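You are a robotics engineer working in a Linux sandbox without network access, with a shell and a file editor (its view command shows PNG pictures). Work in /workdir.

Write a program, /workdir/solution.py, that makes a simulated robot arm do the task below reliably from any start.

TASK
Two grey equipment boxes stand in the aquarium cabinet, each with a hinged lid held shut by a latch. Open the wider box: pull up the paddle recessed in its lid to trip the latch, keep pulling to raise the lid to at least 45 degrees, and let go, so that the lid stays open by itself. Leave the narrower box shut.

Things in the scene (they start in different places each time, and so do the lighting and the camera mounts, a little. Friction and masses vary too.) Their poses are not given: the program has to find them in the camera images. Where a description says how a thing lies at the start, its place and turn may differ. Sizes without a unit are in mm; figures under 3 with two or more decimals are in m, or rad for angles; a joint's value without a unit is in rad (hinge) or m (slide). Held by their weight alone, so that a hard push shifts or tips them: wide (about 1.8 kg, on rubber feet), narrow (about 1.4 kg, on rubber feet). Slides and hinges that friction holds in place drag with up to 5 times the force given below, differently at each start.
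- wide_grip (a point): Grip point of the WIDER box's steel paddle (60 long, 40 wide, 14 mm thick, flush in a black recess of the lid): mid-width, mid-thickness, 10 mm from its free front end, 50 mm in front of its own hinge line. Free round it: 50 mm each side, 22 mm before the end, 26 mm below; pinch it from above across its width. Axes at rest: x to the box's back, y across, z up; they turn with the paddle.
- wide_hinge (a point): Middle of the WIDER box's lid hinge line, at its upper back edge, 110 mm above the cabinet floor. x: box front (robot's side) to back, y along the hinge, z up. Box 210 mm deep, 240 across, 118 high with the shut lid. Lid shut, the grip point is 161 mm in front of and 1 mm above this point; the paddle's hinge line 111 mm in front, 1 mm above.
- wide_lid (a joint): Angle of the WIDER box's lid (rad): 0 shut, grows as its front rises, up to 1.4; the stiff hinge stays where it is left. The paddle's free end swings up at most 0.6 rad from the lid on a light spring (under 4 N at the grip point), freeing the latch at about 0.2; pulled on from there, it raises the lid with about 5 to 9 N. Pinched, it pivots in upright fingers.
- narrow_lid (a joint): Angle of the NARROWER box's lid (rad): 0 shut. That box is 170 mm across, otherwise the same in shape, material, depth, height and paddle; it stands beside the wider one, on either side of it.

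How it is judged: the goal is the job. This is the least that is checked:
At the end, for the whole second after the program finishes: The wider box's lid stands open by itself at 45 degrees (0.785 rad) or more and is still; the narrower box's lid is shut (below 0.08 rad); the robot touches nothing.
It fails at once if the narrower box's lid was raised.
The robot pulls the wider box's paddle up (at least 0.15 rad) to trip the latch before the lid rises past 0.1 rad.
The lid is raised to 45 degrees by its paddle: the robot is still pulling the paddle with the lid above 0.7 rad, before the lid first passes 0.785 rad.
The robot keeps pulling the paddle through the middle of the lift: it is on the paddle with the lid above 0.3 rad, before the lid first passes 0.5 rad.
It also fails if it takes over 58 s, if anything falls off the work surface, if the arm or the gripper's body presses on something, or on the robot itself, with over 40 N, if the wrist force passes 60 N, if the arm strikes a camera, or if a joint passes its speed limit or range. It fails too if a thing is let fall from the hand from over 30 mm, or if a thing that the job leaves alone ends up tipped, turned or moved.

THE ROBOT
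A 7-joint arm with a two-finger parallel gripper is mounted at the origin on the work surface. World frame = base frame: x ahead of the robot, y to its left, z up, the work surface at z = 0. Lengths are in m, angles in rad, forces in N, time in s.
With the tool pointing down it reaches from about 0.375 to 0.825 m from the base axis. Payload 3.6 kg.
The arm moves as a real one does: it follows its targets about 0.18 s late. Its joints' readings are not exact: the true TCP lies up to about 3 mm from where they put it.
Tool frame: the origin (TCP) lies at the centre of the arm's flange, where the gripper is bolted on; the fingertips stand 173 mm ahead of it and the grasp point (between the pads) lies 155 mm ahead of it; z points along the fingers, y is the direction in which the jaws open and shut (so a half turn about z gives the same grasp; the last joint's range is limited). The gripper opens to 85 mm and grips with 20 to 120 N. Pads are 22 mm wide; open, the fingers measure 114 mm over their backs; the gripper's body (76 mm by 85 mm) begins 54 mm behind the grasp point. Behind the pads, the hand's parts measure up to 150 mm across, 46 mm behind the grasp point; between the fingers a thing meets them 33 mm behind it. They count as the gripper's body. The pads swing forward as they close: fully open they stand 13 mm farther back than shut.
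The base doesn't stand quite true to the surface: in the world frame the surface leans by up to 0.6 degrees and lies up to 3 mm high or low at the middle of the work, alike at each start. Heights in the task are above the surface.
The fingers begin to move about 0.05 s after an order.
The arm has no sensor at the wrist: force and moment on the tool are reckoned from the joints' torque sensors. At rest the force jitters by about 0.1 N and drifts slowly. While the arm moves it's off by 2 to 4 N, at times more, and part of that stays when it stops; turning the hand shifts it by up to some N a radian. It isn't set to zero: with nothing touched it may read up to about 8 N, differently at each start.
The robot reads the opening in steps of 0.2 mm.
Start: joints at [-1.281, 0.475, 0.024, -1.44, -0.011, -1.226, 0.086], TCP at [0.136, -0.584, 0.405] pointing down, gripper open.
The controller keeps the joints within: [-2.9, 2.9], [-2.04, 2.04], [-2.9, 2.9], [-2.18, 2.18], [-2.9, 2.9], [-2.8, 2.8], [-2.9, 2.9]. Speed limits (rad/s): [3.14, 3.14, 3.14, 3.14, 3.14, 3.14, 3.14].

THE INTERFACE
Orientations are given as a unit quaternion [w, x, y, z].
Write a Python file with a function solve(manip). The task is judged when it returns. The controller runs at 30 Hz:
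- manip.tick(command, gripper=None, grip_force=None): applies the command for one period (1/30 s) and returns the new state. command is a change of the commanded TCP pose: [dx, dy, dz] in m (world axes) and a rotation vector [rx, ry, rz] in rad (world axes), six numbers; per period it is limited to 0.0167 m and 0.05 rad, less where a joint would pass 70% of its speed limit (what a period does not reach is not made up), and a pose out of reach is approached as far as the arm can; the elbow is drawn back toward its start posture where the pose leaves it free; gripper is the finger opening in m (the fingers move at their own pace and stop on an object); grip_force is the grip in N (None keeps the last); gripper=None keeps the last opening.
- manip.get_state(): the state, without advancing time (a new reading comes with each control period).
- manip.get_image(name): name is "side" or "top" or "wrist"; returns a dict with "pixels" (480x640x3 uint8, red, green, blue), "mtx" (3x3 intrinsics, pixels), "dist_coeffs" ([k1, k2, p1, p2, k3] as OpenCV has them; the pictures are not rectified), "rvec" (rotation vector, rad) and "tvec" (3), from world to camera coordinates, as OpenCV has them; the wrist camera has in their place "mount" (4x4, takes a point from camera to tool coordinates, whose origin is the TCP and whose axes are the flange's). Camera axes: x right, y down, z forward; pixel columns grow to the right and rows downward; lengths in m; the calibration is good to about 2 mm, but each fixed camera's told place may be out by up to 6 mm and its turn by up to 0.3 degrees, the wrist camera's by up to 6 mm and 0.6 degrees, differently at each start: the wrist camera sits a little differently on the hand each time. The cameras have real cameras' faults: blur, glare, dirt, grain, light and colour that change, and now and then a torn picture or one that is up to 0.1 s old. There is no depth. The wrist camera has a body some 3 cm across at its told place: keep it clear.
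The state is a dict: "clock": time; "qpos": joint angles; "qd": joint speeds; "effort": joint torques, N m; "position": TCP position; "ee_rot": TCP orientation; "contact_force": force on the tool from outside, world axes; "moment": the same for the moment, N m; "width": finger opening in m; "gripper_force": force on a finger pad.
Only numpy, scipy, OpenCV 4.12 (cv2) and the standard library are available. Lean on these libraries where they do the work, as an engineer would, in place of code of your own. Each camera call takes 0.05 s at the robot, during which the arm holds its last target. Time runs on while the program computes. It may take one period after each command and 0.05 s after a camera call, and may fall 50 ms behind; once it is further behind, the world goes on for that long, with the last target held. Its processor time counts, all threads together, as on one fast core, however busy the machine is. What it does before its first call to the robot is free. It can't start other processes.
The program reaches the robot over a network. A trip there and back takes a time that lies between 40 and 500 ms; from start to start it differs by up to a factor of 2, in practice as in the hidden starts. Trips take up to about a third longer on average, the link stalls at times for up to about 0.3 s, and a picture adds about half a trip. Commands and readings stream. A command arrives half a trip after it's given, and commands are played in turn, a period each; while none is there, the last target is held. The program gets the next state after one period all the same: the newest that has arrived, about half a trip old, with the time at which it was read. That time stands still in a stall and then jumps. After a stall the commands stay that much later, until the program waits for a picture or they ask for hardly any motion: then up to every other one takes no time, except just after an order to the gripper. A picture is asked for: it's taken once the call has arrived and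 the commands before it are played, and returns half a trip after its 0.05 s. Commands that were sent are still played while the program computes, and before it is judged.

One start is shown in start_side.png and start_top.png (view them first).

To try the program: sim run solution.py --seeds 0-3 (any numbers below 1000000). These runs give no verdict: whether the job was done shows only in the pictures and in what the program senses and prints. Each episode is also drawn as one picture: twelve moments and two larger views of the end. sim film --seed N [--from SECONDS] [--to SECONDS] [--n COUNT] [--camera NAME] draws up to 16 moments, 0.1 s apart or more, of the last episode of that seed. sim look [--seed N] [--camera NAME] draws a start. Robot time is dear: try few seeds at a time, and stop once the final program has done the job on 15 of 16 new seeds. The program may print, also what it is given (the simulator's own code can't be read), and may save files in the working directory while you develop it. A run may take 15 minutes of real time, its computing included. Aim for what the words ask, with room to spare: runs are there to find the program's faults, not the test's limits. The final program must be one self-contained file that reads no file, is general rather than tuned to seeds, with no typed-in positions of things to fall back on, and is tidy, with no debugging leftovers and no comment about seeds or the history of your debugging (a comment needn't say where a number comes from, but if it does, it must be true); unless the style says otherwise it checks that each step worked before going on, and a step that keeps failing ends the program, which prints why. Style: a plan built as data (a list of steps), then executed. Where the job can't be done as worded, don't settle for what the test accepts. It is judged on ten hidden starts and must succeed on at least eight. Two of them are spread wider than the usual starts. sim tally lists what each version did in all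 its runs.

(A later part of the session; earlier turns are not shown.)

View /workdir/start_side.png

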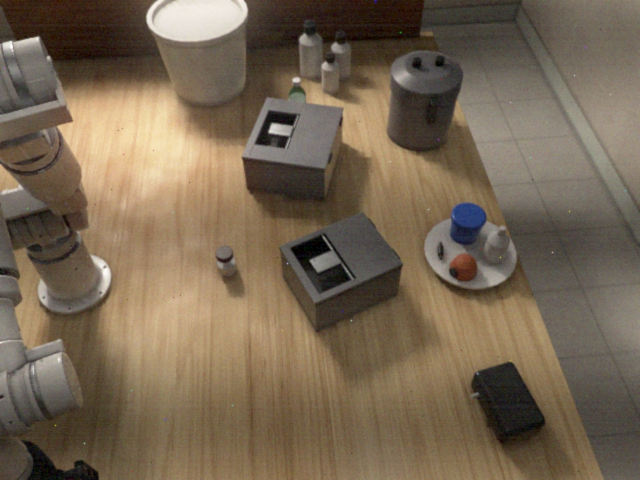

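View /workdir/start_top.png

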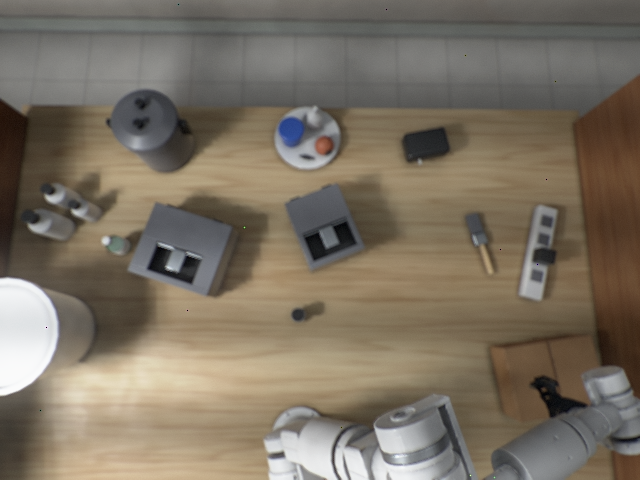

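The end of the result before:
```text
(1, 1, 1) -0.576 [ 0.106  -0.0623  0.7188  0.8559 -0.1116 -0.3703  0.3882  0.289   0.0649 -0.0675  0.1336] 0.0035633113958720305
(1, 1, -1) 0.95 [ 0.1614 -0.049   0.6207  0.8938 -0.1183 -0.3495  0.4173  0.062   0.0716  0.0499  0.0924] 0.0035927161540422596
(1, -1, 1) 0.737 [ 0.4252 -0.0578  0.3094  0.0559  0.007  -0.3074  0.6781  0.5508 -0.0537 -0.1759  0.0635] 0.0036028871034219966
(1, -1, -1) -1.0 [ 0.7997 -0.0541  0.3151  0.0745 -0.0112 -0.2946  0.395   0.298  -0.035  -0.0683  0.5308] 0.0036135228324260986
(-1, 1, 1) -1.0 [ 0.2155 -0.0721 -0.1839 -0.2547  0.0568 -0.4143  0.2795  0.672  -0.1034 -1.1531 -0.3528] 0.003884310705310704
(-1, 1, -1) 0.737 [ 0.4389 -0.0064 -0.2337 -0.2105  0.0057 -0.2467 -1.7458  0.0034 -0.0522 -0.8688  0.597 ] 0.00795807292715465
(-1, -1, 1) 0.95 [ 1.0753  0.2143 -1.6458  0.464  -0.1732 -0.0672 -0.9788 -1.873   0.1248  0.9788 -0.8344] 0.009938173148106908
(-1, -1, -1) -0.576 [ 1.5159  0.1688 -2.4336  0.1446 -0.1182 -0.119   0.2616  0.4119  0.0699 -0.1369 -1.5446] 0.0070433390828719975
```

```bash
cd /workdir; cat > solution.py <<'E'
"""Open the wider of two latched boxes by its paddle.

The fixed cameras find the boxes. The wrist camera confirms the wide one and measures
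its pose, together with the error of the camera's own mount, from several views. Upright
fingers pinch the paddle, swing it up to trip the latch and carry it round the lid's
hinge, yielding to side forces. After letting go, the wrist camera measures the lid.

Box frame: origin on the shut lid's top face, above the middle of the hinge line; x to
the back, y across, z up. Units are m, rad, N and s.
"""
from collections import namedtuple

import cv2
import numpy as np
from scipy import ndimage
from scipy.optimize import least_squares
from scipy.spatial.transform import Rotation

# The box.
LID_TOP = 0.118                       # above the work surface
LID_FRONT = -0.212
WIDE_HALF, NARROW_HALF = 0.120, 0.085
RECESS_FRONT, RECESS_BACK, RECESS_HALF = -0.193, -0.106, 0.070
PADDLE_FRONT, PADDLE_BACK, PADDLE_HALF = -0.171, -0.111, 0.020
PADDLE_MIDDLE = (PADDLE_FRONT + PADDLE_BACK) / 2
LID_HINGE = np.array([0.0, 0.0, -0.008])
PADDLE_HINGE = np.array([PADDLE_BACK, 0.0, -0.007])
GRIP_POINT = np.array([-0.161, 0.0, -0.007])

# The robot.
PERIOD = 1 / 30
FINGERTIPS = 0.173                    # ahead of the TCP
PINCH = 0.158                         # ahead of the TCP: where the paddle is to sit
OPEN, READY = 0.085, 0.066            # finger openings
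GRIP_FORCE = 20.0                     # light, so that the paddle can pivot

# The job.
SEARCH_AREA = (0.25, 0.95, -0.65, 0.65)
PADDLE_PULL = 0.52                    # short of the paddle's stop
LID_GOAL = 1.0
LID_LEAST = np.radians(45)
TIME_LIMIT = 56.0


class StepFailed(Exception):
    """A step did not work; the message says why."""


def require(condition, why):
    if not condition:
        raise StepFailed(why)


# ------------------------------------------------------------------ geometry

def frame(position, rotvec=(0, 0, 0)):
    pose = np.eye(4)
    pose[:3, :3] = Rotation.from_rotvec(rotvec).as_matrix()
    pose[:3, 3] = position
    return pose


def apply(pose, points):
    return np.asarray(points) @ pose[:3, :3].T + pose[:3, 3]


def swing(hinge, angle):
    """The motion, in the box frame, of a part whose front rises about a hinge line."""
    return frame(hinge, (0, angle, 0)) @ frame(-hinge)


def heading(pose):
    return np.arctan2(pose[1, 0], pose[0, 0])


def pointing_down(yaw):
    return Rotation.from_euler("xz", [np.pi, yaw])


def smoothstep(u):
    return u * u * (3 - 2 * u)


def grid(xs, ys):
    x, y = np.meshgrid(xs, ys)
    return np.stack([x, y, np.zeros_like(x)], axis=-1)


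# -------------------------------------------------------------------- vision

class View:
    """A picture and the pose of its camera (a wrist camera: as mounted on the tool)."""

    def __init__(self, image, tool=None, opening=None):
        self.pixels = cv2.medianBlur(image["pixels"], 3).astype(np.float32)
        self.mtx = np.asarray(image["mtx"], float)
        self.dist = np.asarray(image["dist_coeffs"], float)
        self.clear = np.ones(self.pixels.shape[:2], np.float32)
        if tool is None:
            self.pose = np.linalg.inv(frame(np.ravel(image["tvec"]), np.ravel(image["rvec"])))
        else:
            self.pose = tool @ image["mount"]
            self._mask_hand(np.linalg.inv(image["mount"]), opening)

    def _mask_hand(self, tool_to_camera, opening):
        inside = opening / 2 - 0.010
        corners = [[0.016, -inside, FINGERTIPS], [0.016, inside, FINGERTIPS], [0.025, 0, 0.085]]
        left, right, palm = self.project(apply(tool_to_camera, corners)).astype(int)
        self.clear[left[1]:, :left[0]] = 0
        self.clear[right[1]:, right[0]:] = 0
        self.clear[palm[1]:] = 0

    def project(self, points):
        """Pixels of points in the camera frame."""
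        flat = cv2.projectPoints(points.reshape(-1, 3), np.zeros(3), np.zeros(3),
                                 self.mtx, self.dist)[0]
        return flat.reshape(*points.shape[:-1], 2).astype(np.float32)

    def sample(self, pose, points):
        """Colours at a 2-D array of points in the frame `pose`, and which are in sight."""
        uv = self.project(apply(np.linalg.inv(self.pose) @ pose, points))
        colours = cv2.remap(self.pixels, uv, None, cv2.INTER_LINEAR,
                            borderMode=cv2.BORDER_REPLICATE)
        return colours, cv2.remap(self.clear, uv, None, cv2.INTER_NEAREST) > 0


def log_brightness(colours):
    return np.log(colours.mean(axis=-1) + 12)


def recess_pattern(points):
    """Expected brightness of the lid round its paddle, and where that applies."""
    x, y = points[..., 0], np.abs(points[..., 1])
    pattern = np.ones(x.shape, np.float32)
    pattern[(x > RECESS_FRONT) & (x < RECESS_BACK) & (y < RECESS_HALF)] = 0
    pattern[(x > PADDLE_FRONT) & (x < RECESS_BACK) & (y < PADDLE_HALF)] = 1.2
    inside = (x > LID_FRONT + 0.005) & (x < RECESS_BACK + 0.045) & (y < NARROW_HALF - 0.002)
    return pattern, inside.astype(np.float32)


def recess_kernel(yaw, cell):
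    """A zero-mean correlation kernel centred on the paddle, and its window."""
    size = 2 * int(0.1 / cell) + 1
    ticks = (np.arange(3 * size) - (3 * size - 1) / 2) * cell / 3
    points = apply(frame((PADDLE_MIDDLE, 0, 0), (0, 0, -yaw)), grid(ticks, ticks))
    pattern, window = (cv2.resize(layer, (size, size), interpolation=cv2.INTER_AREA)
                       for layer in recess_pattern(points))
    window /= window.sum()
    pattern -= (pattern * window).sum()
    return pattern * window / np.sqrt((pattern ** 2 * window).sum()), window


def find_lids(views, plane, area, cell, yaws, count):
    """The best matches (score, box pose) of a shut lid within an area of a plane."""
    points = grid(np.arange(*area[:2], cell), np.arange(*area[2:], cell))
    kernels = [recess_kernel(yaw, cell) for yaw in yaws]
    scores = np.zeros((len(yaws), *points.shape[:2]))
    for view in views:
        plan = log_brightness(view.sample(plane, points)[0])
        plan -= plan.mean()
        for score, (kernel, window) in zip(scores, kernels):
            variance = cv2.filter2D(plan ** 2, -1, window) - cv2.filter2D(plan, -1, window) ** 2
            score += cv2.filter2D(plan, -1, kernel) / np.sqrt(variance + 0.01) / len(views)
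    found = []
    for _ in range(count):
        k, row, column = np.unravel_index(scores.argmax(), scores.shape)
        centre = points[row, column]
        box = plane @ frame(centre, (0, 0, yaws[k])) @ frame((-PADDLE_MIDDLE, 0, 0))
        found.append((scores[k, row, column], box))
        scores[:, np.linalg.norm(points - centre, axis=-1) < 0.15] = -1
    return found


def wideness(views, box):
    """Near 1 if the lid's colour ends at the wide box's sides, near -1 at the narrow's."""
    bands = np.array([NARROW_HALF - 0.02, (NARROW_HALF + WIDE_HALF) / 2, WIDE_HALF + 0.018])
    across = (bands[:, None] + [-0.005, 0.005]).ravel()
    votes = []
    for view in views:
        for side in (1, -1):
            colours, _ = view.sample(box, grid(np.linspace(-0.12, -0.03, 12), side * across))
            steps = np.diff(np.median(np.log(colours + 12).reshape(3, -1, 3), axis=1), axis=0)
            inner, outer = colour_contrast(steps)
            votes.append((outer - inner) / (outer + inner + 0.03))
    return np.mean(votes)


def colour_contrast(steps):
    """Size of colour differences, with plain brightness (as of a shadow) played down."""
    return np.linalg.norm(steps - 0.7 * steps.mean(axis=-1, keepdims=True), axis=-1)


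# An edge lies at coordinate `level` of `axis` and runs over `span` of the other axis.
# `rise` is the sign of the brightness step along `axis`; 0 for a change of colour.
# The recess's rim is `walled`: it is true only when its inner wall is out of sight.
Edge = namedtuple("Edge", "axis level span rise walled")
EDGES = [
    Edge(0, PADDLE_FRONT, (-0.012, 0.012), 1, False),
    Edge(0, RECESS_FRONT, (-0.060, 0.060), -1, True),
    Edge(0, RECESS_BACK, (-0.060, 0.060), 1, True),
    Edge(0, LID_FRONT, (-0.105, 0.105), 0, False),
] + [edge for side in (1, -1) for edge in (
    Edge(1, side * PADDLE_HALF, (-0.163, -0.124), -side, False),
    Edge(1, side * RECESS_HALF, (-0.183, -0.122), side, True),
    Edge(1, side * WIDE_HALF, (-0.196, -0.014), 0, False),
)]


def edge_points(view, box, reach):
    """Edges seen within `reach` of the model's: rows of (ray in the camera, axis, level)."""
    to_camera = np.linalg.inv(view.pose) @ box
    eye = np.linalg.inv(to_camera)[:3, 3]
    offsets = np.arange(-reach - 0.001, reach + 0.001, 0.0003)
    rows = []
    for axis, level, span, rise, walled in EDGES:
        if walled and (eye[axis] - level) * rise < -0.02:
            continue
        for along in np.linspace(*span, max(3, int(np.ptp(span) / 0.011))):
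            strip = np.zeros((5, len(offsets), 3))
            strip[..., axis] = level + offsets
            strip[..., 1 - axis] = along + np.linspace(-0.004, 0.004, 5)[:, None]
            colours, seen = view.sample(box, strip)
            if not seen.all():
                continue
            slope = ndimage.gaussian_filter1d(colours.mean(axis=0), 1.5, axis=0, order=1)
            strength = slope.mean(axis=1) * rise if rise else colour_contrast(slope)
            peak = strength[3:-3].argmax() + 3
            before, top, after = strength[peak - 1:peak + 2]
            if top < 1 or top <= max(before, after):
                continue
            shift = 0.5 * (before - after) / (before - 2 * top + after)
            point = strip[2, peak] + shift * (strip[2, peak + 1] - strip[2, peak])
            rows.append([*apply(to_camera, point), axis, level])
    return np.reshape(rows, (-1, 5))


Fit = namedtuple("Fit", "box mount agree")


def fit_box(views, guess, reaches):
    """Fit the box's pose and a correction of the wrist camera's mount to the edges.

    `agree` holds, for each view, the number of edge points that match the result.
    """
    level = frame((*guess[:2, 3], LID_TOP), (0, 0, heading(guess)))
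    spread = np.array([0.03, 0.03, 0.004, 0.008, 0.008, 0.2] + [0.004] * 3 + [0.007] * 3)

    def unpack(x):
        return level @ frame(x[:3], x[3:6]), frame(x[6:9], x[9:])

    def misses(x, seen):
        box, mount = unpack(x)
        result = []
        for view, rows in zip(views, seen):
            camera = np.linalg.inv(box) @ view.pose @ mount
            rays = rows[:, :3] @ camera[:3, :3].T
            hits = camera[:3, 3] - rays * camera[2, 3] / rays[:, 2:]
            result.append(np.where(rows[:, 3] == 0, hits[:, 0], hits[:, 1]) - rows[:, 4])
        return result

    def residuals(x, seen, scale):
        # Only the edges get a robust loss; the expected spreads count in full.
        miss = np.concatenate(misses(x, seen))
        robust = np.sign(miss) * scale * np.sqrt(np.log1p((miss / scale) ** 2))
        return np.r_[robust / 0.0012, x / spread]

    x = np.zeros(12)
    for reach in reaches:
        box, mount = unpack(x)
        seen = [edge_points(view, as_seen(view, box, mount), reach) for view in views]
        x = least_squares(residuals, x, args=(seen, reach / 5), x_scale=spread, ftol=1e-4).x
    return Fit(*unpack(x), [int((np.abs(m) < 0.0012).sum()) for m in misses(x, seen)])


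def as_seen(view, pose, mount):
    """Where a thing appears to a wrist view whose mount needs the correction `mount`."""
    return view.pose @ np.linalg.inv(view.pose @ mount) @ pose


def lid_angle(view, fit):
    """The lid's angle at which the recess best matches a wrist view, and the match."""
    points = grid(np.arange(LID_FRONT, -0.05, 0.003), np.arange(-0.084, 0.085, 0.003))
    pattern, inside = recess_pattern(points)
    box = as_seen(view, fit.box, fit.mount)
    best = (0.0, 0.0)
    for angle in np.arange(0, 1.4, 0.02):
        colours, seen = view.sample(box @ swing(LID_HINGE, angle), points)
        use = seen & (inside > 0)
        if use.sum() > 0.6 * inside.sum():
            match = np.corrcoef(log_brightness(colours)[use], pattern[use])[0, 1]
            best = max(best, (match, angle))
    return best[::-1]


# -------------------------------------------------------------------- motion

class Arm:
    """Keeps track of the commanded pose and streams smooth motions to it."""

    def __init__(self, manip):
        self.manip = manip
        self.state = manip.get_state()
        self.position, self.rotation = self.measured()
        self.log = []

    def measured(self):
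        return (np.array(self.state["position"]),
                Rotation.from_quat(self.state["ee_rot"], scalar_first=True))

    def tick(self, position=None, rotation=None, opening=None):
        position = self.position if position is None else position
        rotation = self.rotation if rotation is None else rotation
        command = np.r_[position - self.position, (rotation * self.rotation.inv()).as_rotvec()]
        self.state = self.manip.tick(command, opening, None if opening is None else GRIP_FORCE)
        self.position, self.rotation = position, rotation
        self.log.append((position, self.state))

    def move(self, position, rotation=None, speed=0.3, watch=None):
        """Go to a pose, curving round the base; `watch` is called every period."""
        def polar(p):
            return np.array([np.hypot(p[0], p[1]), np.arctan2(p[1], p[0]), p[2]])

        start, end, facing = polar(self.position), polar(position), self.rotation
        turn = np.zeros(3) if rotation is None else (rotation * facing.inv()).as_rotvec()
        length = np.linalg.norm((end - start) * [1, max(start[0], end[0]), 1])
        duration = max(1.5 * length / speed, 1.5 * np.linalg.norm(turn) / 1.2, 0.3)
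        for u in smoothstep(np.linspace(0, 1, int(duration / PERIOD) + 2)[1:]):
            radius, bearing, z = start + u * (end - start)
            self.tick(np.array([radius * np.cos(bearing), radius * np.sin(bearing), z]),
                      Rotation.from_rotvec(u * turn) * facing)
            if watch:
                watch()

    def hold(self, duration, watch=None):
        """Stand still for some time by the robot's clock; returns the states read."""
        until, states = self.state["clock"] + duration, []
        while self.state["clock"] < until:
            self.tick()
            states.append(self.state)
            if watch:
                watch()
        return states

    def settle(self, watch=None):
        """Wait until the readings show the arm at rest at its target, then adopt them."""
        for _ in range(20):
            states = self.hold(0.15, watch)
            wander = np.ptp([s["position"] for s in states], axis=0).max()
            position, rotation = self.measured()
            if (wander < 0.0002 and np.abs(self.state["qd"]).max() < 0.012
                    and np.linalg.norm(position - self.position) < 0.008):
                self.position, self.rotation = position, rotation
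                return
        self.position, self.rotation = self.measured()
        raise StepFailed("the arm did not reach its target")

    def force(self):
        """The mean force reading at rest."""
        return np.mean([s["contact_force"] for s in self.hold(0.2)], axis=0)

    def fingers(self, opening):
        """Move the fingers, wait until they stop, and return their opening."""
        before = self.state["width"]
        self.tick(opening=opening)
        for _ in range(15):
            widths = [s["width"] for s in self.hold(0.2)]
            started = abs(widths[0] - before) > 0.003 or abs(widths[0] - opening) < 0.003
            if started and np.ptp(widths) < 0.0005:
                break
        return self.state["width"]

    def look(self):
        self.settle()
        tool = frame(self.position, self.rotation.as_rotvec())
        return View(self.manip.get_image("wrist"), tool, self.state["width"])


# --------------------------------------------------------------------- steps

class Job:
    """The steps of the job and what they have learned. Each step checks its result."""

    def __init__(self, manip):
        self.manip = manip
        self.arm = Arm(manip)
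        self.candidates = []
        self.views = []
        self.fit = None
        self.rest_force = None

    def look_from(self, box, point, height, turn=0.0):
        """A wrist view, the TCP `height` above a point of the box, turned by `turn`."""
        self.arm.move(apply(box, point) + [0, 0, height], pointing_down(heading(box) + turn),
                      speed=0.4)
        return self.arm.look()

    def check_grip(self):
        width = self.arm.state["width"]
        require(abs(width - 2 * PADDLE_HALF) < 0.005,
                f"the paddle is not between the fingers (opening {width * 1000:.0f} mm)")

    def find_boxes(self):
        views = [View(self.manip.get_image(name)) for name in ("top", "side")]
        found = find_lids(views, frame((0, 0, LID_TOP)), SEARCH_AREA, 0.005,
                          np.radians(np.arange(-84, 85, 6)), count=3)
        found = [(score + 0.25 * wideness(views, box), box) for score, box in found if score > 0.4]
        require(found, "the fixed cameras show no box")
        self.candidates = [box for _, box in sorted(found, key=lambda match: -match[0])]

    def confirm_wide_box(self):
        rough = self.candidates[0]
        self.candidates = self.candidates[1:] + [rough]
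        view = self.look_from(rough, GRIP_POINT + [0.025, 0, 0], 0.35)
        (score, box), = find_lids([view], rough, (-0.27, -0.01, -0.13, 0.13), 0.003,
                                  np.radians(np.arange(-12, 13, 3)), count=1)
        require(score > 0.55, "the wrist camera shows no paddle here")
        require(wideness([view], box) > 0.2, "this is not the wide box")
        self.views = [view]
        self.fit = fit_box(self.views, box, (0.008, 0.003))
        require(self.fit.agree[0] >= 25, "the lid's edges do not match the wide box")

    def measure_box(self):
        box = self.fit.box
        # Turning the hand tells the mount's error from the box's place.
        views = self.views + [self.look_from(box, GRIP_POINT, 0.26, turn) for turn in (-0.9, 0.9)]
        views.append(self.look_from(box, GRIP_POINT, 0.21))
        fit = fit_box(views, box, (0.010, 0.005, 0.003))
        print("FIT", fit.agree, apply(fit.box, GRIP_POINT).round(4), heading(fit.box).round(3), fit.mount[:3, 3].round(4))
        self.dbg = views
        require(min(fit.agree) >= 12, f"the wrist views disagree (matching points: {fit.agree})")
        self.fit = fit

    def pinch_paddle(self):
        arm, box = self.arm, self.fit.box
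        target = apply(box, GRIP_POINT) + [0, 0, PINCH]
        arm.tick(opening=READY)
        arm.move(target + [0, 0, 0.03], pointing_down(heading(box)), speed=0.1)
        arm.settle()
        free = arm.force()

        def watch():
            require(arm.state["contact_force"][2] - free[2] < 12, "the fingers met something")

        try:
            arm.move(target, speed=0.035, watch=watch)
            arm.settle(watch)
            self.rest_force = arm.force()
            arm.fingers(0.0)
            self.check_grip()
        except StepFailed:
            arm.tick(opening=READY)
            arm.hold(0.6)
            arm.move(target + [0, 0, 0.05], speed=0.1)
            raise

    def pull(self, start, end, duration):
        """Carry the grip point between two pairs of (paddle, lid) angles."""
        arm, box = self.arm, self.fit.box

        def grip_at(paddle, lid):
            return apply(box @ swing(LID_HINGE, lid) @ swing(PADDLE_HINGE, paddle), GRIP_POINT)

        offset = arm.position - grip_at(*start)
        for u in smoothstep(np.linspace(0, 1, int(duration / PERIOD))):
            arm.tick(grip_at(*(start + u * np.subtract(end, start))) + offset)
            self.check_grip()

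    def trip_latch(self):
        self.i0 = len(self.arm.log)
        self.dbg.append(self.arm.look())
        self.pull((0, 0), (PADDLE_PULL, 0), 2.0)
        self.dbg.append(self.arm.look())

    def raise_lid(self):
        self.pull((PADDLE_PULL, 0), (PADDLE_PULL, LID_GOAL), 8.0)
        self.dbg.append(self.arm.look())

    def let_go(self):
        arm = self.arm
        require(arm.fingers(READY) > READY - 0.005, "the fingers did not open")
        self.i1 = len(self.arm.log)
        arm.move(arm.position + [0, 0, 0.06], speed=0.1)
        arm.tick(opening=OPEN)

    def check_lid(self):
        self.dbg.append(self.arm.look())
        angle, match = lid_angle(self.dbg[-1], self.fit)
        require(match > 0.5, "the wrist camera cannot make out the lid")
        require(angle > LID_LEAST, f"the lid stands at only {np.degrees(angle):.0f} degrees")
        print(f"The lid stands open at {np.degrees(angle):.0f} degrees.", match)


Step = namedtuple("Step", "name action tries")
PLAN = [
    Step("find the boxes", Job.find_boxes, 3),
    Step("confirm the wide box", Job.confirm_wide_box, 4),
    Step("measure the box", Job.measure_box, 2),
    Step("pinch the paddle", Job.pinch_paddle, 2),
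    Step("trip the latch", Job.trip_latch, 1),
    Step("raise the lid", Job.raise_lid, 1),
    Step("let go", Job.let_go, 2),
    Step("check the lid", Job.check_lid, 3),
]


def run(job, step):
    for _ in range(step.tries):
        try:
            step.action(job)
            print(step.name, job.arm.state["clock"])
            return True
        except StepFailed as failure:
            print(f"{step.name}: {failure}")
    return False


def solve(manip):
    job = Job(manip)
    for step in PLAN:
        if not run(job, step):
            print(f"Stopped: could not {step.name}.")
            break
    import pickle, time
    pickle.dump(dict(log=job.arm.log, i0=job.i0, i1=getattr(job,'i1',None), box=job.fit.box, mount=job.fit.mount, f0=job.rest_force, views=[dict(v.__dict__, pixels=v.pixels.astype(np.uint8)) for v in job.dbg]), open(f"/workdir/d/r{int(time.time()*1e6)%1000000}.pkl", "wb"))
E
cat > t.py <<'E'
from solution import *
import pickle,glob,time
for f in sorted(glob.glob('d/v*')):
    d=pickle.load(open(f,'rb'));t=time.time()
    V=[View(d['top']),View(d['side'])]
    fo=find_lids(V, frame((0, 0, LID_TOP)), SEARCH_AREA, 0.005,np.radians(np.arange(-84, 85, 6)), count=3)
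    print([(s,wideness(V,b)) for s,b in fo],time.time()-t)
    rough=max(fo,key=lambda m:m[0]+.25*wideness(V,m[1]))[1]
    W=[View(im,frame(s['position'],Rotation.from_quat(s['ee_rot'],scalar_first=True).as_rotvec()),s['width']) for im,s in d['views']]
    (sc,box),=find_lids(W[:1], rough, (-0.27, -0.01, -0.13, 0.13), 0.003,np.radians(np.arange(-12, 13, 3)), count=1)
    fit=fit_box(W[:1],box,(.008,.003));print(sc,wideness(W[:1],box),fit.agree,time.time()-t)
    fit=fit_box(W,fit.box,(.01,.005,.003));print(fit.agree,apply(fit.box,GRIP_POINT),lid_angle(W[0],fit),time.time()-t)
cv2.imwrite('m.png',np.hstack([w.pixels*(.4+.6*w.clear[...,None]) for w in W[2:]])[...,::-1])
E
python3 t.py
```

View /workdir/m.png

```text
[(np.float64(0.8777726292610168), np.float32(0.8255931)), (np.float64(0.8041577041149139), np.float32(-0.6807362)), (np.float64(0.5042661279439926), np.float32(-0.085183494))] 0.3650970458984375
0.9014326930046082 0.8409618 [54] 0.43140411376953125
[55, 35, 31, 26] [ 0.53785856 -0.22256735  0.11380722] (np.float64(0.0), np.float64(0.8982132064514776)) 0.587078332901001
[(np.float64(0.7639099061489105), np.float32(0.8029982)), (np.float64(0.7591337859630585), np.float32(-0.55319655)), (np.float64(0.56210857629776), np.float32(-0.10271673))] 0.35297250747680664
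0.8869262337684631 0.8257041 [58] 0.414747953414917
[49, 31, 34, 27] [ 0.57231478 -0.23222358  0.11305662] (np.float64(0.0), np.float64(0.8889152004768327)) 0.587047815322876
[(np.float64(0.8685016334056854), np.float32(-0.7191877)), (np.float64(0.7964823842048645), np.float32(0.82895917)), (np.float64(0.5352419018745422), np.float32(0.070295885))] 0.33437108993530273
0.8548876047134399 0.7310536 [57] 0.39272046089172363
[57, 32, 33, 27] [0.51720206 0.28725519 0.11269559] (np.float64(0.0), np.float64(0.9077460053297999)) 0.542715311050415
[ WARN:0@2.047] global loadsave.cpp:1063 imwrite_ Unsupported depth image for selected encoder is fallbacked to CV_8U.
```

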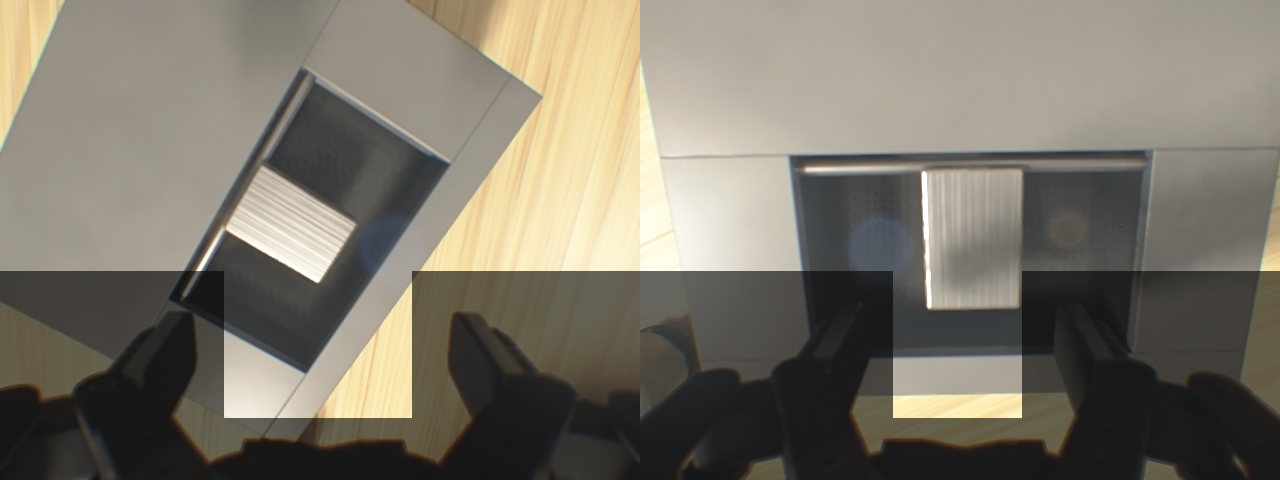

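```bash
cd /workdir; sim run solution.py --seeds 3-3; cat > an.py <<'E'
from solution import *
import pickle,glob,os,sys
np.set_printoptions(precision=1,suppress=True,linewidth=200)
fs=sorted(glob.glob('d/r*'),key=os.path.getmtime)[-int(sys.argv[1]):]
rows=[]
for f in fs:
    d=pickle.load(open(f,'rb'));B=d['box'];L=d['log'][d['i0']:d['i1']]
    p0=L[0][1]['position'];R=B[:3,:3];print(f,apply(B,GRIP_POINT)*1e3)
    for c,s in L[::int(sys.argv[2])]:
        g=(s['position']-p0)@R+GRIP_POINT-LID_HINGE;F=(s['contact_force']-d['f0'])@R
        gc=(c-p0)@R+GRIP_POINT-LID_HINGE
        a=np.arctan2(g[2],-g[0]);er=np.array([-np.cos(a),0,np.sin(a)]);et=np.array([np.sin(a),0,np.cos(a)])
        print(f"{s['clock']:.2f} a={a:.2f} r={np.hypot(g[0],g[2])*1e3:.1f} rc={np.hypot(gc[0],gc[2])*1e3:.1f} y={g[1]*1e3:.1f} Fr={F@er:.1f} Ft={F@et:.1f} Fy={F[1]:.1f} w={s['width']*1e3:.1f} gf={s['gripper_force']:.0f}")
    rows.append(np.hstack([v['pixels'] for v in d['views'][-4:]]))
cv2.imwrite('m.png',np.vstack(rows)[...,::-1])
E
python3 an.py 1 8
```

View /workdir/m.png

```text
seed 3: stopped at 27.88 s: the program stopped with an error, or used up its computing time (27.88 s, 0.31 s of it while the program computed)
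  peaks (forces smoothed over 0.04 s; joint_speed as a share of its limit): {'wrist_N': 2.63, 'joint_speed': 0.35}
  printed:
    Traceback (most recent call last):
      File "/workdir/solution.py", line 524, in solve
        pickle.dump(dict(log=job.arm.log, i0=job.i0, i1=getattr(job,'i1',None), box=job.fit.box, mount=job.fit.mount, f0=job.rest_force, views=[dict(v.__dict__, pixels=v.pixels.astype(np.uint8)) for v in job.dbg]), open(f"/workdir/d/r{int(time.time()*1e6)%1000000}.pkl", "wb"))
                                             ^^^^^^
    AttributeError: 'Job' object has no attribute 'i0'
    find the boxes 0.0
    confirm the wide box: the arm did not reach its target
    confirm the wide box: the arm did not reach its target
    confirm the wide box: the wrist camera shows no paddle here
    confirm the wide box 15.9
    measure the box: the arm did not reach its target
    measure the box: the arm did not reach its target
    Stopped: could not measure the box.
seed 3 drawn, picture: /workdir/pics/film_6_3.png
1 run
Traceback (most recent call last):
  File "/workdir/an.py", line 15, in <module>
    cv2.imwrite('m.png',np.vstack(rows)[...,::-1])
                        ~~~~~~~~~^^^^^^
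ValueError: need at least one array to concatenate
```

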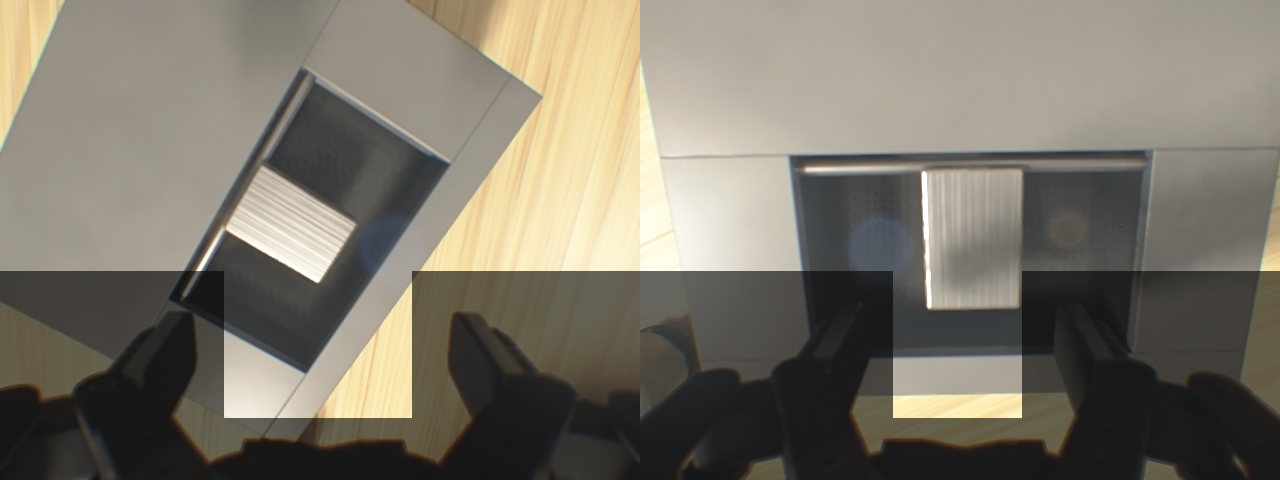

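```bash
cd /workdir; python3 -c "
import pickle,glob,numpy as np
np.set_printoptions(precision=2,suppress=True,linewidth=200)
d=pickle.load(open(sorted(glob.glob('d/v*'))[0],'rb'))
for p,q,s in d['log'][85:215:2]: print(round(s['clock'],2),(s['position']-p)*1e3,s['qd']*100,s['contact_force'])
"
```

```text
3.66 [-14.5  -25.26  -2.75] [ 21.1   -0.33   0.59   3.26  -0.12  -3.31 -18.54] [-1.4  -0.46 -0.74]
3.73 [-11.54 -18.84  -1.89] [ 19.12  -0.3   -0.     3.11  -0.11  -2.88 -16.28] [0.41 2.26 0.14]
3.79 [ -8.59 -12.29  -1.09] [ 17.71   0.    -1.84   2.87   0.12  -1.97 -13.88] [-0.45 -0.27 -0.07]
3.86 [-6.44 -7.32 -0.41] [ 15.18   0.05  -6.     2.75   2.03  -1.44 -11.41] [-1.52  0.34 -1.16]
3.92 [-5.23 -4.11  0.11] [12.56  0.02 -9.07  2.63  3.52 -1.06 -8.93] [ 0.54  0.67 -0.18]
3.99 [-4.68 -2.38  0.57] [ 10.44   0.06 -11.25   2.56   4.04  -0.48  -6.77] [ 0.58  0.86 -0.32]
4.06 [-4.61 -1.77  0.99] [  8.77   0.04 -11.33   2.53   3.94  -0.08  -5.31] [-0.5   0.26  0.25]
4.12 [-4.55 -1.26  1.41] [  8.65  -0.01 -10.77   2.51   4.39  -0.13  -4.56] [-1.14 -0.52  0.9 ]
4.19 [-4.57 -0.93  1.8 ] [  7.98  -0.   -11.1    2.46   4.18  -0.02  -3.92] [-0.58  0.09  0.63]
4.26 [-4.64 -0.72  2.2 ] [  7.79   0.07 -10.91   2.14   3.96  -0.07  -3.95] [-0.51  0.41  0.78]
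4.33 [-4.69 -0.55  2.54] [  7.66   1.09 -10.43   2.52   3.91   0.11  -3.62] [-1.69 -0.02  0.35]
4.39 [-4.59 -0.51  2.29] [  7.35   1.84 -10.49   1.97   4.09   0.06  -3.5 ] [-2.4  -0.86  0.58]
4.72 [-3.98 -0.5   0.87] [ 2.5   0.72 -3.52  0.62  1.3   0.1  -1.28] [-2.37  0.41  1.3 ]
4.78 [-3.49 -0.28  2.24] [ 1.31  0.36 -1.94  0.35  0.71  0.08 -0.64] [-2.23  0.3   1.22]
4.85 [-2.62  0.13  4.97] [ 1.17  0.35 -1.92  0.55  0.72 -0.12 -0.65] [-2.39  1.04  1.56]
4.92 [-1.46  0.68  8.85] [ 2.53  0.51 -3.83  0.19  1.39  0.07 -4.5 ] [-2.38  0.46  1.26]
4.98 [-0.11  1.34 13.54] [  2.46   0.57  -4.45  -0.24   1.67   2.21 -15.12] [-3.39  0.82 -0.71]
5.05 [ 1.86  1.78 19.07] [  1.     0.29  -3.24  -0.24   1.02   7.62 -29.84] [ 0.77  0.17 -0.2 ]
5.12 [ 3.63  2.23 24.21] [ -0.23   0.13  -1.97  -8.75   0.12   9.86 -42.75] [ 0.63 -0.04  0.61]
5.18 [ 5.04  3.28 28.16] [ -0.67   0.05  -0.02 -13.72   0.    14.1  -58.93] [ 0.23  0.33 -1.1 ]
5.25 [ 6.39  4.61 31.24] [ -4.27  -0.01   4.08 -17.89  -0.01  17.72 -74.97] [-1.03  0.68  0.45]
5.32 [ 7.47  5.75 33.54] [ -6.75   0.08   5.68 -21.11  -0.15  20.82 -88.81] [ 0.84 -1.2   2.44]
5.38 [ 8.18  6.42 34.93] [  -8.47    0.73    5.8   -23.75   -2.79   23.39 -100.49] [ 0.2  -1.93  0.93]
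5.45 [ 8.42  6.33 35.54] [  -9.93    0.74    6.43  -25.3    -3.6    25.23 -109.16] [ 1.34 -1.5   1.29]
5.52 [ 8.38  6.11 35.4 ] [ -10.81    1.17    7.1   -26.27   -4.04   26.65 -115.49] [ 0.89  0.24 -0.74]
5.58 [ 8.02  5.67 34.47] [ -11.12    1.63    6.72  -26.72   -4.48   27.14 -117.44] [ 0.38 -0.16 -0.31]
5.65 [ 7.26  4.85 32.72] [ -10.99    1.9     5.48  -26.22   -4.5    26.9  -116.76] [ 0.78  1.08 -0.14]
5.72 [ 6.03  3.55 30.16] [ -12.24    2.1     6.63  -25.74   -6.69   25.28 -112.07] [ 1.13  0.23 -0.41]
5.78 [ 4.71  2.41 26.79] [ -10.88    2.56    6.36  -23.41   -4.28   24.72 -108.05] [ 0.77 -0.84 -0.29]
5.85 [ 3.3   1.46 22.61] [ -8.7    2.72   5.11 -21.1   -3.76  22.71 -99.98] [-0.69 -1.01 -0.77]
5.92 [ 1.74  0.66 17.62] [ -6.28   2.78   3.2  -18.29  -2.97  20.08 -89.18] [-1.81 -0.77 -1.47]
5.98 [ 0.23  0.02 12.65] [ -3.86   2.79   0.82 -14.72  -1.79  16.83 -75.81] [0.1  0.43 2.03]
6.05 [-0.97 -0.47  8.62] [ -2.38   2.3   -0.07 -10.91  -0.5   12.89 -59.47] [-0.25  0.55  1.18]
6.12 [-1.69 -0.71  5.71] [  1.04   2.05  -3.58  -6.29   0.02   8.94 -40.91] [-0.9   1.27  0.37]
6.18 [-2.26 -1.24  4.01] [  3.64   1.46  -7.52  -2.9    0.02   5.74 -25.5 ] [0.74 0.02 1.07]
6.25 [-2.88 -1.79  2.88] [  5.39   1.18  -9.34  -1.83   3.36   3.13 -15.74] [ 0.24 -1.64  2.  ]
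6.32 [-3.36 -1.86  2.02] [  7.11   1.08  -9.98  -0.51   4.2    1.88 -10.14] [ 0.96 -0.64  1.15]
6.38 [-3.6  -1.62  1.45] [  7.64   0.81 -10.25   0.02   4.42   1.15  -7.33] [ 0.99 -0.21  0.72]
6.45 [-3.85 -1.26  0.92] [  8.2    0.91 -10.16  -0.15   4.24   0.57  -5.66] [-0.33 -0.76  1.75]
6.52 [-4.08 -0.77  0.4 ] [  8.26   1.08 -10.1    0.04   4.32   0.46  -4.63] [-0.28 -0.28  1.46]
6.58 [-4.27 -0.17 -0.12] [ 8.53  1.05 -9.97  0.07  4.11  0.26 -4.26] [-0.41  0.51  2.15]
6.91 [-3.39  1.22 -0.1 ] [ 1.81  0.23 -4.9   1.4   1.11 -0.05 -1.4 ] [-1.5  -0.19  0.59]
6.97 [-3.59  0.58  0.04] [ 0.84  0.16 -2.89  0.81  1.02 -0.06 -0.87] [-1.97 -1.02  0.47]
7.04 [-3.71  0.19  0.14] [ 1.11  0.21 -2.41  0.7   0.83 -0.06 -0.74] [-1.74 -2.05  0.78]
7.11 [-3.8  -0.1   0.21] [ 2.58  0.45 -4.53  0.98  1.85  0.02 -0.47] [-1.79 -2.5   0.83]
7.17 [-3.86 -0.31  0.26] [ 4.92  0.67 -7.3   1.62  2.95 -0.06  0.03] [-1.05 -2.03  0.45]
7.24 [-3.9  -0.44  0.29] [  7.09   1.13 -10.1    2.23   4.28   0.11  10.22] [ 0.74 -1.96 -0.01]
7.31 [-3.91 -0.51  0.31] [  8.79   1.5  -12.42   2.63   5.32   0.11  18.44] [-1.65 -1.35 -1.52]
7.32 [-3.92 -0.51  0.31] [  8.97   1.48 -12.71   2.75   5.41  -0.12  19.6 ] [-1.6  -1.05 -0.8 ]
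7.44 [-3.91 -0.55  0.33] [ 11.89   1.97 -16.26   3.51   6.92  -0.    36.4 ] [-2.64 -1.02 -1.29]
7.51 [-3.87 -0.51  0.32] [  9.87   1.63 -13.4    2.81   5.85  -0.03  33.45] [-0.07 -1.07 -1.19]
7.58 [-3.85 -0.46  0.32] [  8.99   1.67 -12.63   2.71   5.44   0.02  33.26] [ 1.   -2.37  0.23]
7.64 [-3.86 -0.49  0.33] [ 11.11   2.02 -15.85   3.21   6.9    0.02  44.4 ] [-0.13 -0.61 -0.35]
7.71 [-3.85 -0.52  0.32] [ 13.43   2.34 -18.59   3.88   8.05  -0.06  55.97] [-0.16  0.03  0.64]
7.78 [-3.82 -0.52  0.31] [ 14.88   2.82 -20.74   4.54   9.17   0.06  66.2 ] [-1.25  0.26 -1.74]
7.84 [-3.79 -0.53  0.3 ] [ 15.88   3.21 -22.47   4.78   9.95   0.02  74.63] [-0.44 -0.57 -0.37]
7.91 [-3.74 -0.53  0.29] [ 16.67   3.51 -23.56   5.07  10.53  -0.06  81.78] [-0.13 -1.72 -0.54]
7.97 [-3.68 -0.53  0.29] [ 17.17   3.59 -24.31   5.15  11.    -0.06  88.01] [-0.18  0.37 -1.17]
8.04 [-3.61 -0.54  0.27] [ 17.57   3.91 -24.9    5.3   11.39   0.14  92.14] [-0.29 -0.3   0.88]
8.11 [-3.53 -0.55  0.27] [ 17.75   4.17 -25.44   5.38  11.69   0.28  96.35] [-1.41 -1.53  0.92]
8.18 [-3.47 -0.56  0.27] [ 17.8    4.25 -25.6    5.54  11.92  -1.22  99.91] [ 0.12 -1.77 -0.99]
8.24 [-3.48 -0.55  0.26] [ 17.88   4.39 -25.69   5.61  12.28  -0.99 102.95] [-0.34 -0.23 -0.15]
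8.31 [-3.47 -0.55  0.26] [ 17.64   4.54 -25.54   5.62  12.22  -1.25 105.33] [-0.34 -1.31  1.32]
8.38 [-3.47 -0.54  0.25] [ 17.54   4.7  -25.27   5.53  12.39  -1.37 107.08] [ 0.83  0.23 -1.68]
8.44 [-3.46 -0.53  0.25] [ 17.2    4.72 -25.11   5.56  12.28  -1.6  108.04] [-1.61  0.67 -0.2 ]
```

```bash
cd /workdir; python3 - <<'E'
s=open('solution.py').read()
a=s.index("        for _ in range(20):\n            states");b=s.index("    def force(self)")
s=s[:a]+'''        for _ in range(20):
            before = self.measured()
            self.hold(0.2, watch)
            position, rotation = self.measured()
            still = (np.linalg.norm(position - before[0]) < 0.0005
                     and (rotation * before[1].inv()).magnitude() < 0.002)
            near = (np.linalg.norm(position - self.position) < 0.008
                    and (rotation * self.rotation.inv()).magnitude() < 0.02)
            if still and near:
                break
        self.position, self.rotation = position, rotation
        require(near, "the arm did not reach its target")

'''+s[b:]
s=s.replace('''        tool = frame(self.position, self.rotation.as_rotvec())
        return View(self.manip.get_image("wrist"), tool, self.state["width"])''','''        image = self.manip.get_image("wrist")
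        self.state = self.manip.get_state()
        position, rotation = self.measured()
        return View(image, frame(position, rotation.as_rotvec()), self.state["width"])''')
s=s.replace("i0=job.i0","i0=getattr(job,'i0',0)")
s=s.replace('''            arm.settle(watch)
''','''            arm.settle(watch)
            print("err", ((arm.position-target)*1e3).round(1), arm.state["qpos"].round(2))
''')
open('solution.py','w').write(s)
E
rm -f d/r*; sim run solution.py --seeds 3-3; python3 an.py 1 8
```

View /workdir/m.png

```text
seed 3: ran (34.88 s, 0.6 s of it while the program computed)
  peaks (forces smoothed over 0.04 s; joint_speed as a share of its limit): {'wrist_N': 16.95, 'joint_speed': 0.35}
  printed:
    find the boxes 0.0
    confirm the wide box 5.7667
    FIT [57, 35, 43, 33] [ 0.538  -0.2235  0.1143] 0.43 [-0.0024 -0.0003  0.0025]
    measure the box 14.8833
    err [-0. -0. -0.] [-0.3   0.58 -0.02 -1.64  0.01 -0.91 -0.76]
    pinch the paddle 19.1667
    trip the latch 22.2833
    raise the lid 30.9417
    let go 32.5083
    The lid stands open at 63 degrees. 0.8128283524787847
    check the lid 33.4
seed 3 drawn, picture: /workdir/pics/film_7_3.png
1 run
d/r212740.pkl [ 538.  -223.5  114.3]
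19.20 a=0.01 r=161.0 rc=160.8 y=0.0 Fr=0.9 Ft=2.3 Fy=0.1 w=39.5 gf=27
19.73 a=0.01 r=161.0 rc=161.0 y=-0.0 Fr=-0.3 Ft=4.7 Fy=-1.7 w=39.5 gf=27
19.99 a=0.01 r=161.1 rc=161.0 y=-0.0 Fr=-0.4 Ft=5.2 Fy=-1.4 w=39.5 gf=27
20.26 a=0.01 r=161.0 rc=160.8 y=-0.0 Fr=-2.1 Ft=4.3 Fy=-4.5 w=39.5 gf=27
20.52 a=0.01 r=161.6 rc=160.3 y=0.9 Fr=-3.5 Ft=-5.9 Fy=-3.8 w=39.5 gf=26
20.79 a=0.03 r=162.1 rc=159.4 y=1.6 Fr=-2.3 Ft=-10.1 Fy=-2.7 w=39.5 gf=26
21.06 a=0.07 r=161.4 rc=158.2 y=1.4 Fr=-0.4 Ft=-11.1 Fy=1.5 w=39.5 gf=25
21.32 a=0.12 r=159.7 rc=157.1 y=1.3 Fr=2.7 Ft=-8.9 Fy=4.7 w=39.5 gf=25
21.59 a=0.15 r=157.6 rc=156.6 y=0.8 Fr=3.0 Ft=-11.3 Fy=3.9 w=39.5 gf=24
21.86 a=0.16 r=156.6 rc=156.5 y=0.7 Fr=1.2 Ft=-9.0 Fy=4.8 w=39.5 gf=24
22.38 a=0.17 r=156.4 rc=156.5 y=0.6 Fr=2.1 Ft=-10.1 Fy=5.1 w=39.5 gf=24
22.65 a=0.17 r=156.4 rc=156.5 y=0.7 Fr=2.5 Ft=-10.5 Fy=4.7 w=39.5 gf=24
22.92 a=0.17 r=156.2 rc=156.5 y=0.7 Fr=1.1 Ft=-10.6 Fy=4.6 w=39.5 gf=24
23.18 a=0.18 r=155.7 rc=156.4 y=0.9 Fr=-1.8 Ft=-11.5 Fy=3.2 w=39.5 gf=24
23.45 a=0.20 r=155.0 rc=156.4 y=1.2 Fr=-3.5 Ft=-14.2 Fy=0.6 w=39.5 gf=23
23.72 a=0.22 r=155.1 rc=156.4 y=1.2 Fr=-5.0 Ft=-13.2 Fy=1.1 w=39.5 gf=23
23.98 a=0.24 r=155.6 rc=156.4 y=1.2 Fr=-4.3 Ft=-12.7 Fy=0.5 w=39.5 gf=23
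24.25 a=0.27 r=155.9 rc=156.4 y=1.1 Fr=-3.7 Ft=-13.5 Fy=1.4 w=39.5 gf=23
24.52 a=0.31 r=156.0 rc=156.4 y=1.1 Fr=-5.0 Ft=-13.1 Fy=-0.2 w=39.5 gf=23
24.78 a=0.35 r=156.3 rc=156.4 y=0.9 Fr=-4.6 Ft=-15.1 Fy=0.7 w=39.5 gf=23
25.05 a=0.38 r=157.0 rc=156.4 y=0.6 Fr=-7.0 Ft=-12.2 Fy=4.5 w=39.5 gf=23
25.32 a=0.43 r=156.7 rc=156.4 y=0.7 Fr=-5.5 Ft=-13.8 Fy=2.0 w=39.5 gf=22
25.58 a=0.48 r=156.5 rc=156.4 y=0.8 Fr=-6.5 Ft=-14.6 Fy=4.1 w=39.5 gf=22
25.85 a=0.52 r=156.4 rc=156.4 y=0.8 Fr=-6.1 Ft=-12.5 Fy=2.2 w=39.5 gf=22
26.12 a=0.57 r=156.4 rc=156.4 y=0.7 Fr=-6.2 Ft=-13.0 Fy=5.4 w=39.5 gf=22
26.38 a=0.62 r=156.5 rc=156.4 y=0.6 Fr=-5.2 Ft=-12.5 Fy=3.0 w=39.5 gf=22
26.65 a=0.67 r=156.8 rc=156.4 y=0.5 Fr=-6.6 Ft=-12.8 Fy=2.8 w=39.5 gf=22
26.92 a=0.73 r=157.5 rc=156.4 y=0.5 Fr=-7.1 Ft=-12.1 Fy=2.5 w=39.5 gf=22
27.18 a=0.78 r=158.5 rc=156.4 y=0.4 Fr=-7.8 Ft=-13.6 Fy=0.7 w=39.5 gf=22
27.45 a=0.82 r=157.7 rc=156.4 y=-0.6 Fr=-8.3 Ft=-14.6 Fy=3.9 w=39.5 gf=22
27.72 a=0.86 r=157.3 rc=156.4 y=-0.7 Fr=-9.1 Ft=-12.6 Fy=-1.3 w=39.5 gf=22
27.98 a=0.91 r=156.3 rc=156.4 y=0.7 Fr=-9.5 Ft=-11.9 Fy=-0.9 w=39.5 gf=22
28.25 a=0.96 r=156.2 rc=156.4 y=0.9 Fr=-11.7 Ft=-11.8 Fy=-0.4 w=39.3 gf=22
28.52 a=1.00 r=156.1 rc=156.4 y=0.9 Fr=-12.4 Ft=-10.1 Fy=1.7 w=39.3 gf=22
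28.78 a=1.04 r=156.1 rc=156.4 y=0.9 Fr=-13.7 Ft=-10.6 Fy=2.7 w=39.3 gf=22
29.05 a=1.07 r=156.2 rc=156.4 y=0.9 Fr=-15.0 Ft=-9.5 Fy=1.5 w=39.3 gf=22
29.32 a=1.10 r=156.4 rc=156.4 y=0.7 Fr=-14.1 Ft=-11.7 Fy=2.9 w=39.3 gf=22
29.58 a=1.12 r=156.4 rc=156.4 y=0.7 Fr=-16.4 Ft=-7.5 Fy=1.7 w=39.3 gf=22
29.85 a=1.14 r=156.4 rc=156.4 y=0.7 Fr=-14.7 Ft=-8.2 Fy=2.8 w=39.3 gf=22
30.12 a=1.16 r=156.4 rc=156.4 y=0.7 Fr=-14.1 Ft=-7.5 Fy=1.0 w=39.3 gf=22
30.38 a=1.16 r=156.5 rc=156.4 y=0.7 Fr=-16.5 Ft=-7.9 Fy=0.5 w=39.3 gf=22
30.65 a=1.17 r=156.5 rc=156.4 y=0.7 Fr=-16.4 Ft=-8.7 Fy=1.0 w=39.3 gf=22
31.18 a=1.18 r=158.1 rc=156.5 y=0.3 Fr=1.1 Ft=-0.3 Fy=-0.1 w=45.2 gf=0
31.44 a=1.18 r=157.9 rc=156.5 y=0.8 Fr=-1.2 Ft=-1.7 Fy=1.7 w=66.0 gf=0
```

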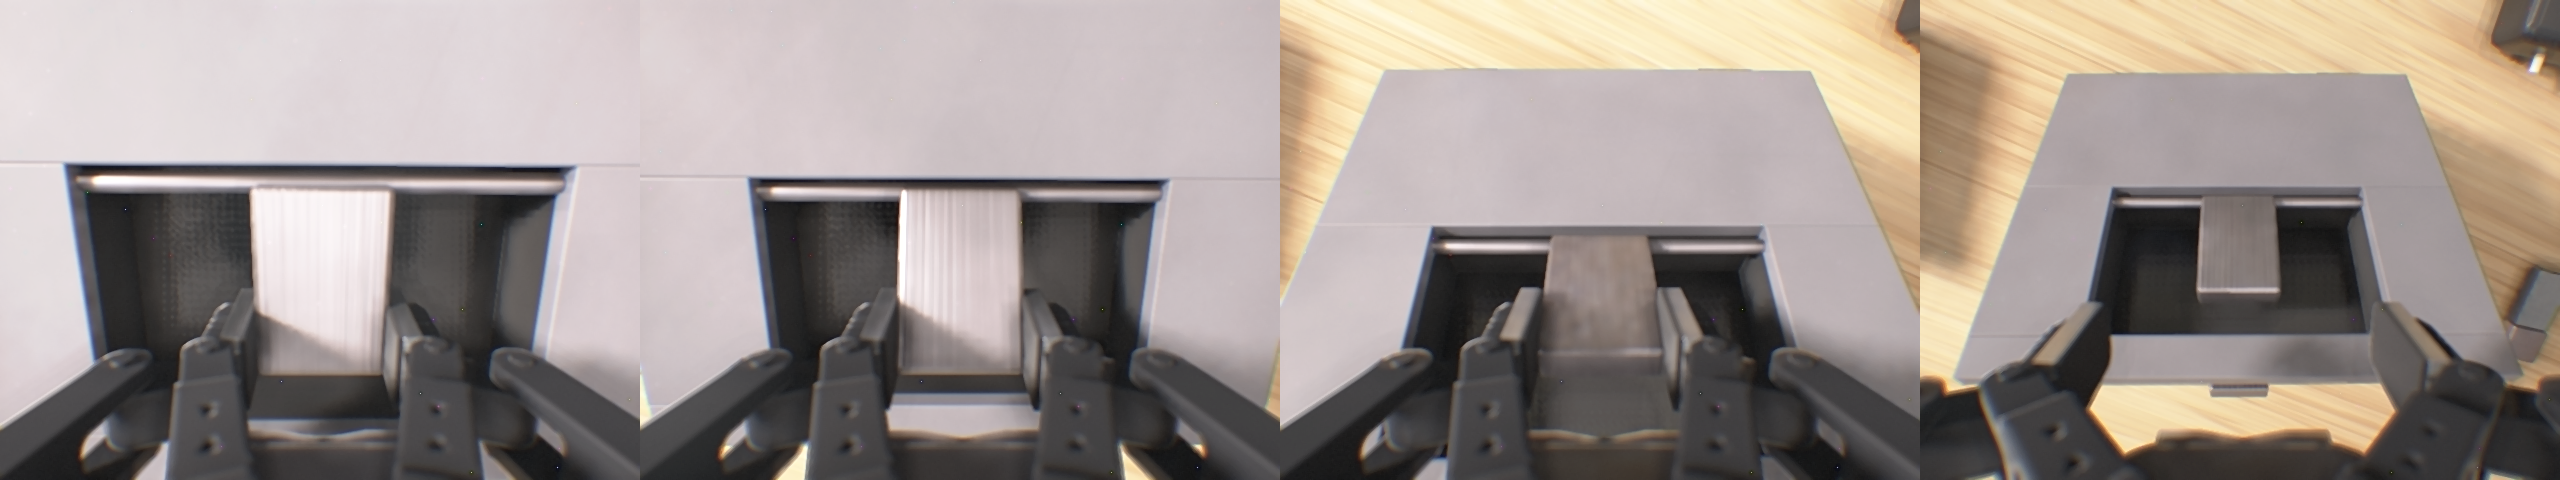

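```bash
cd /workdir; sim film --seed 3 --from 19.5 --to 33 --n 12 --camera side
```

View /workdir/pics/film_7_3.png

```text
picture: /workdir/pics/part_0_3.png
```

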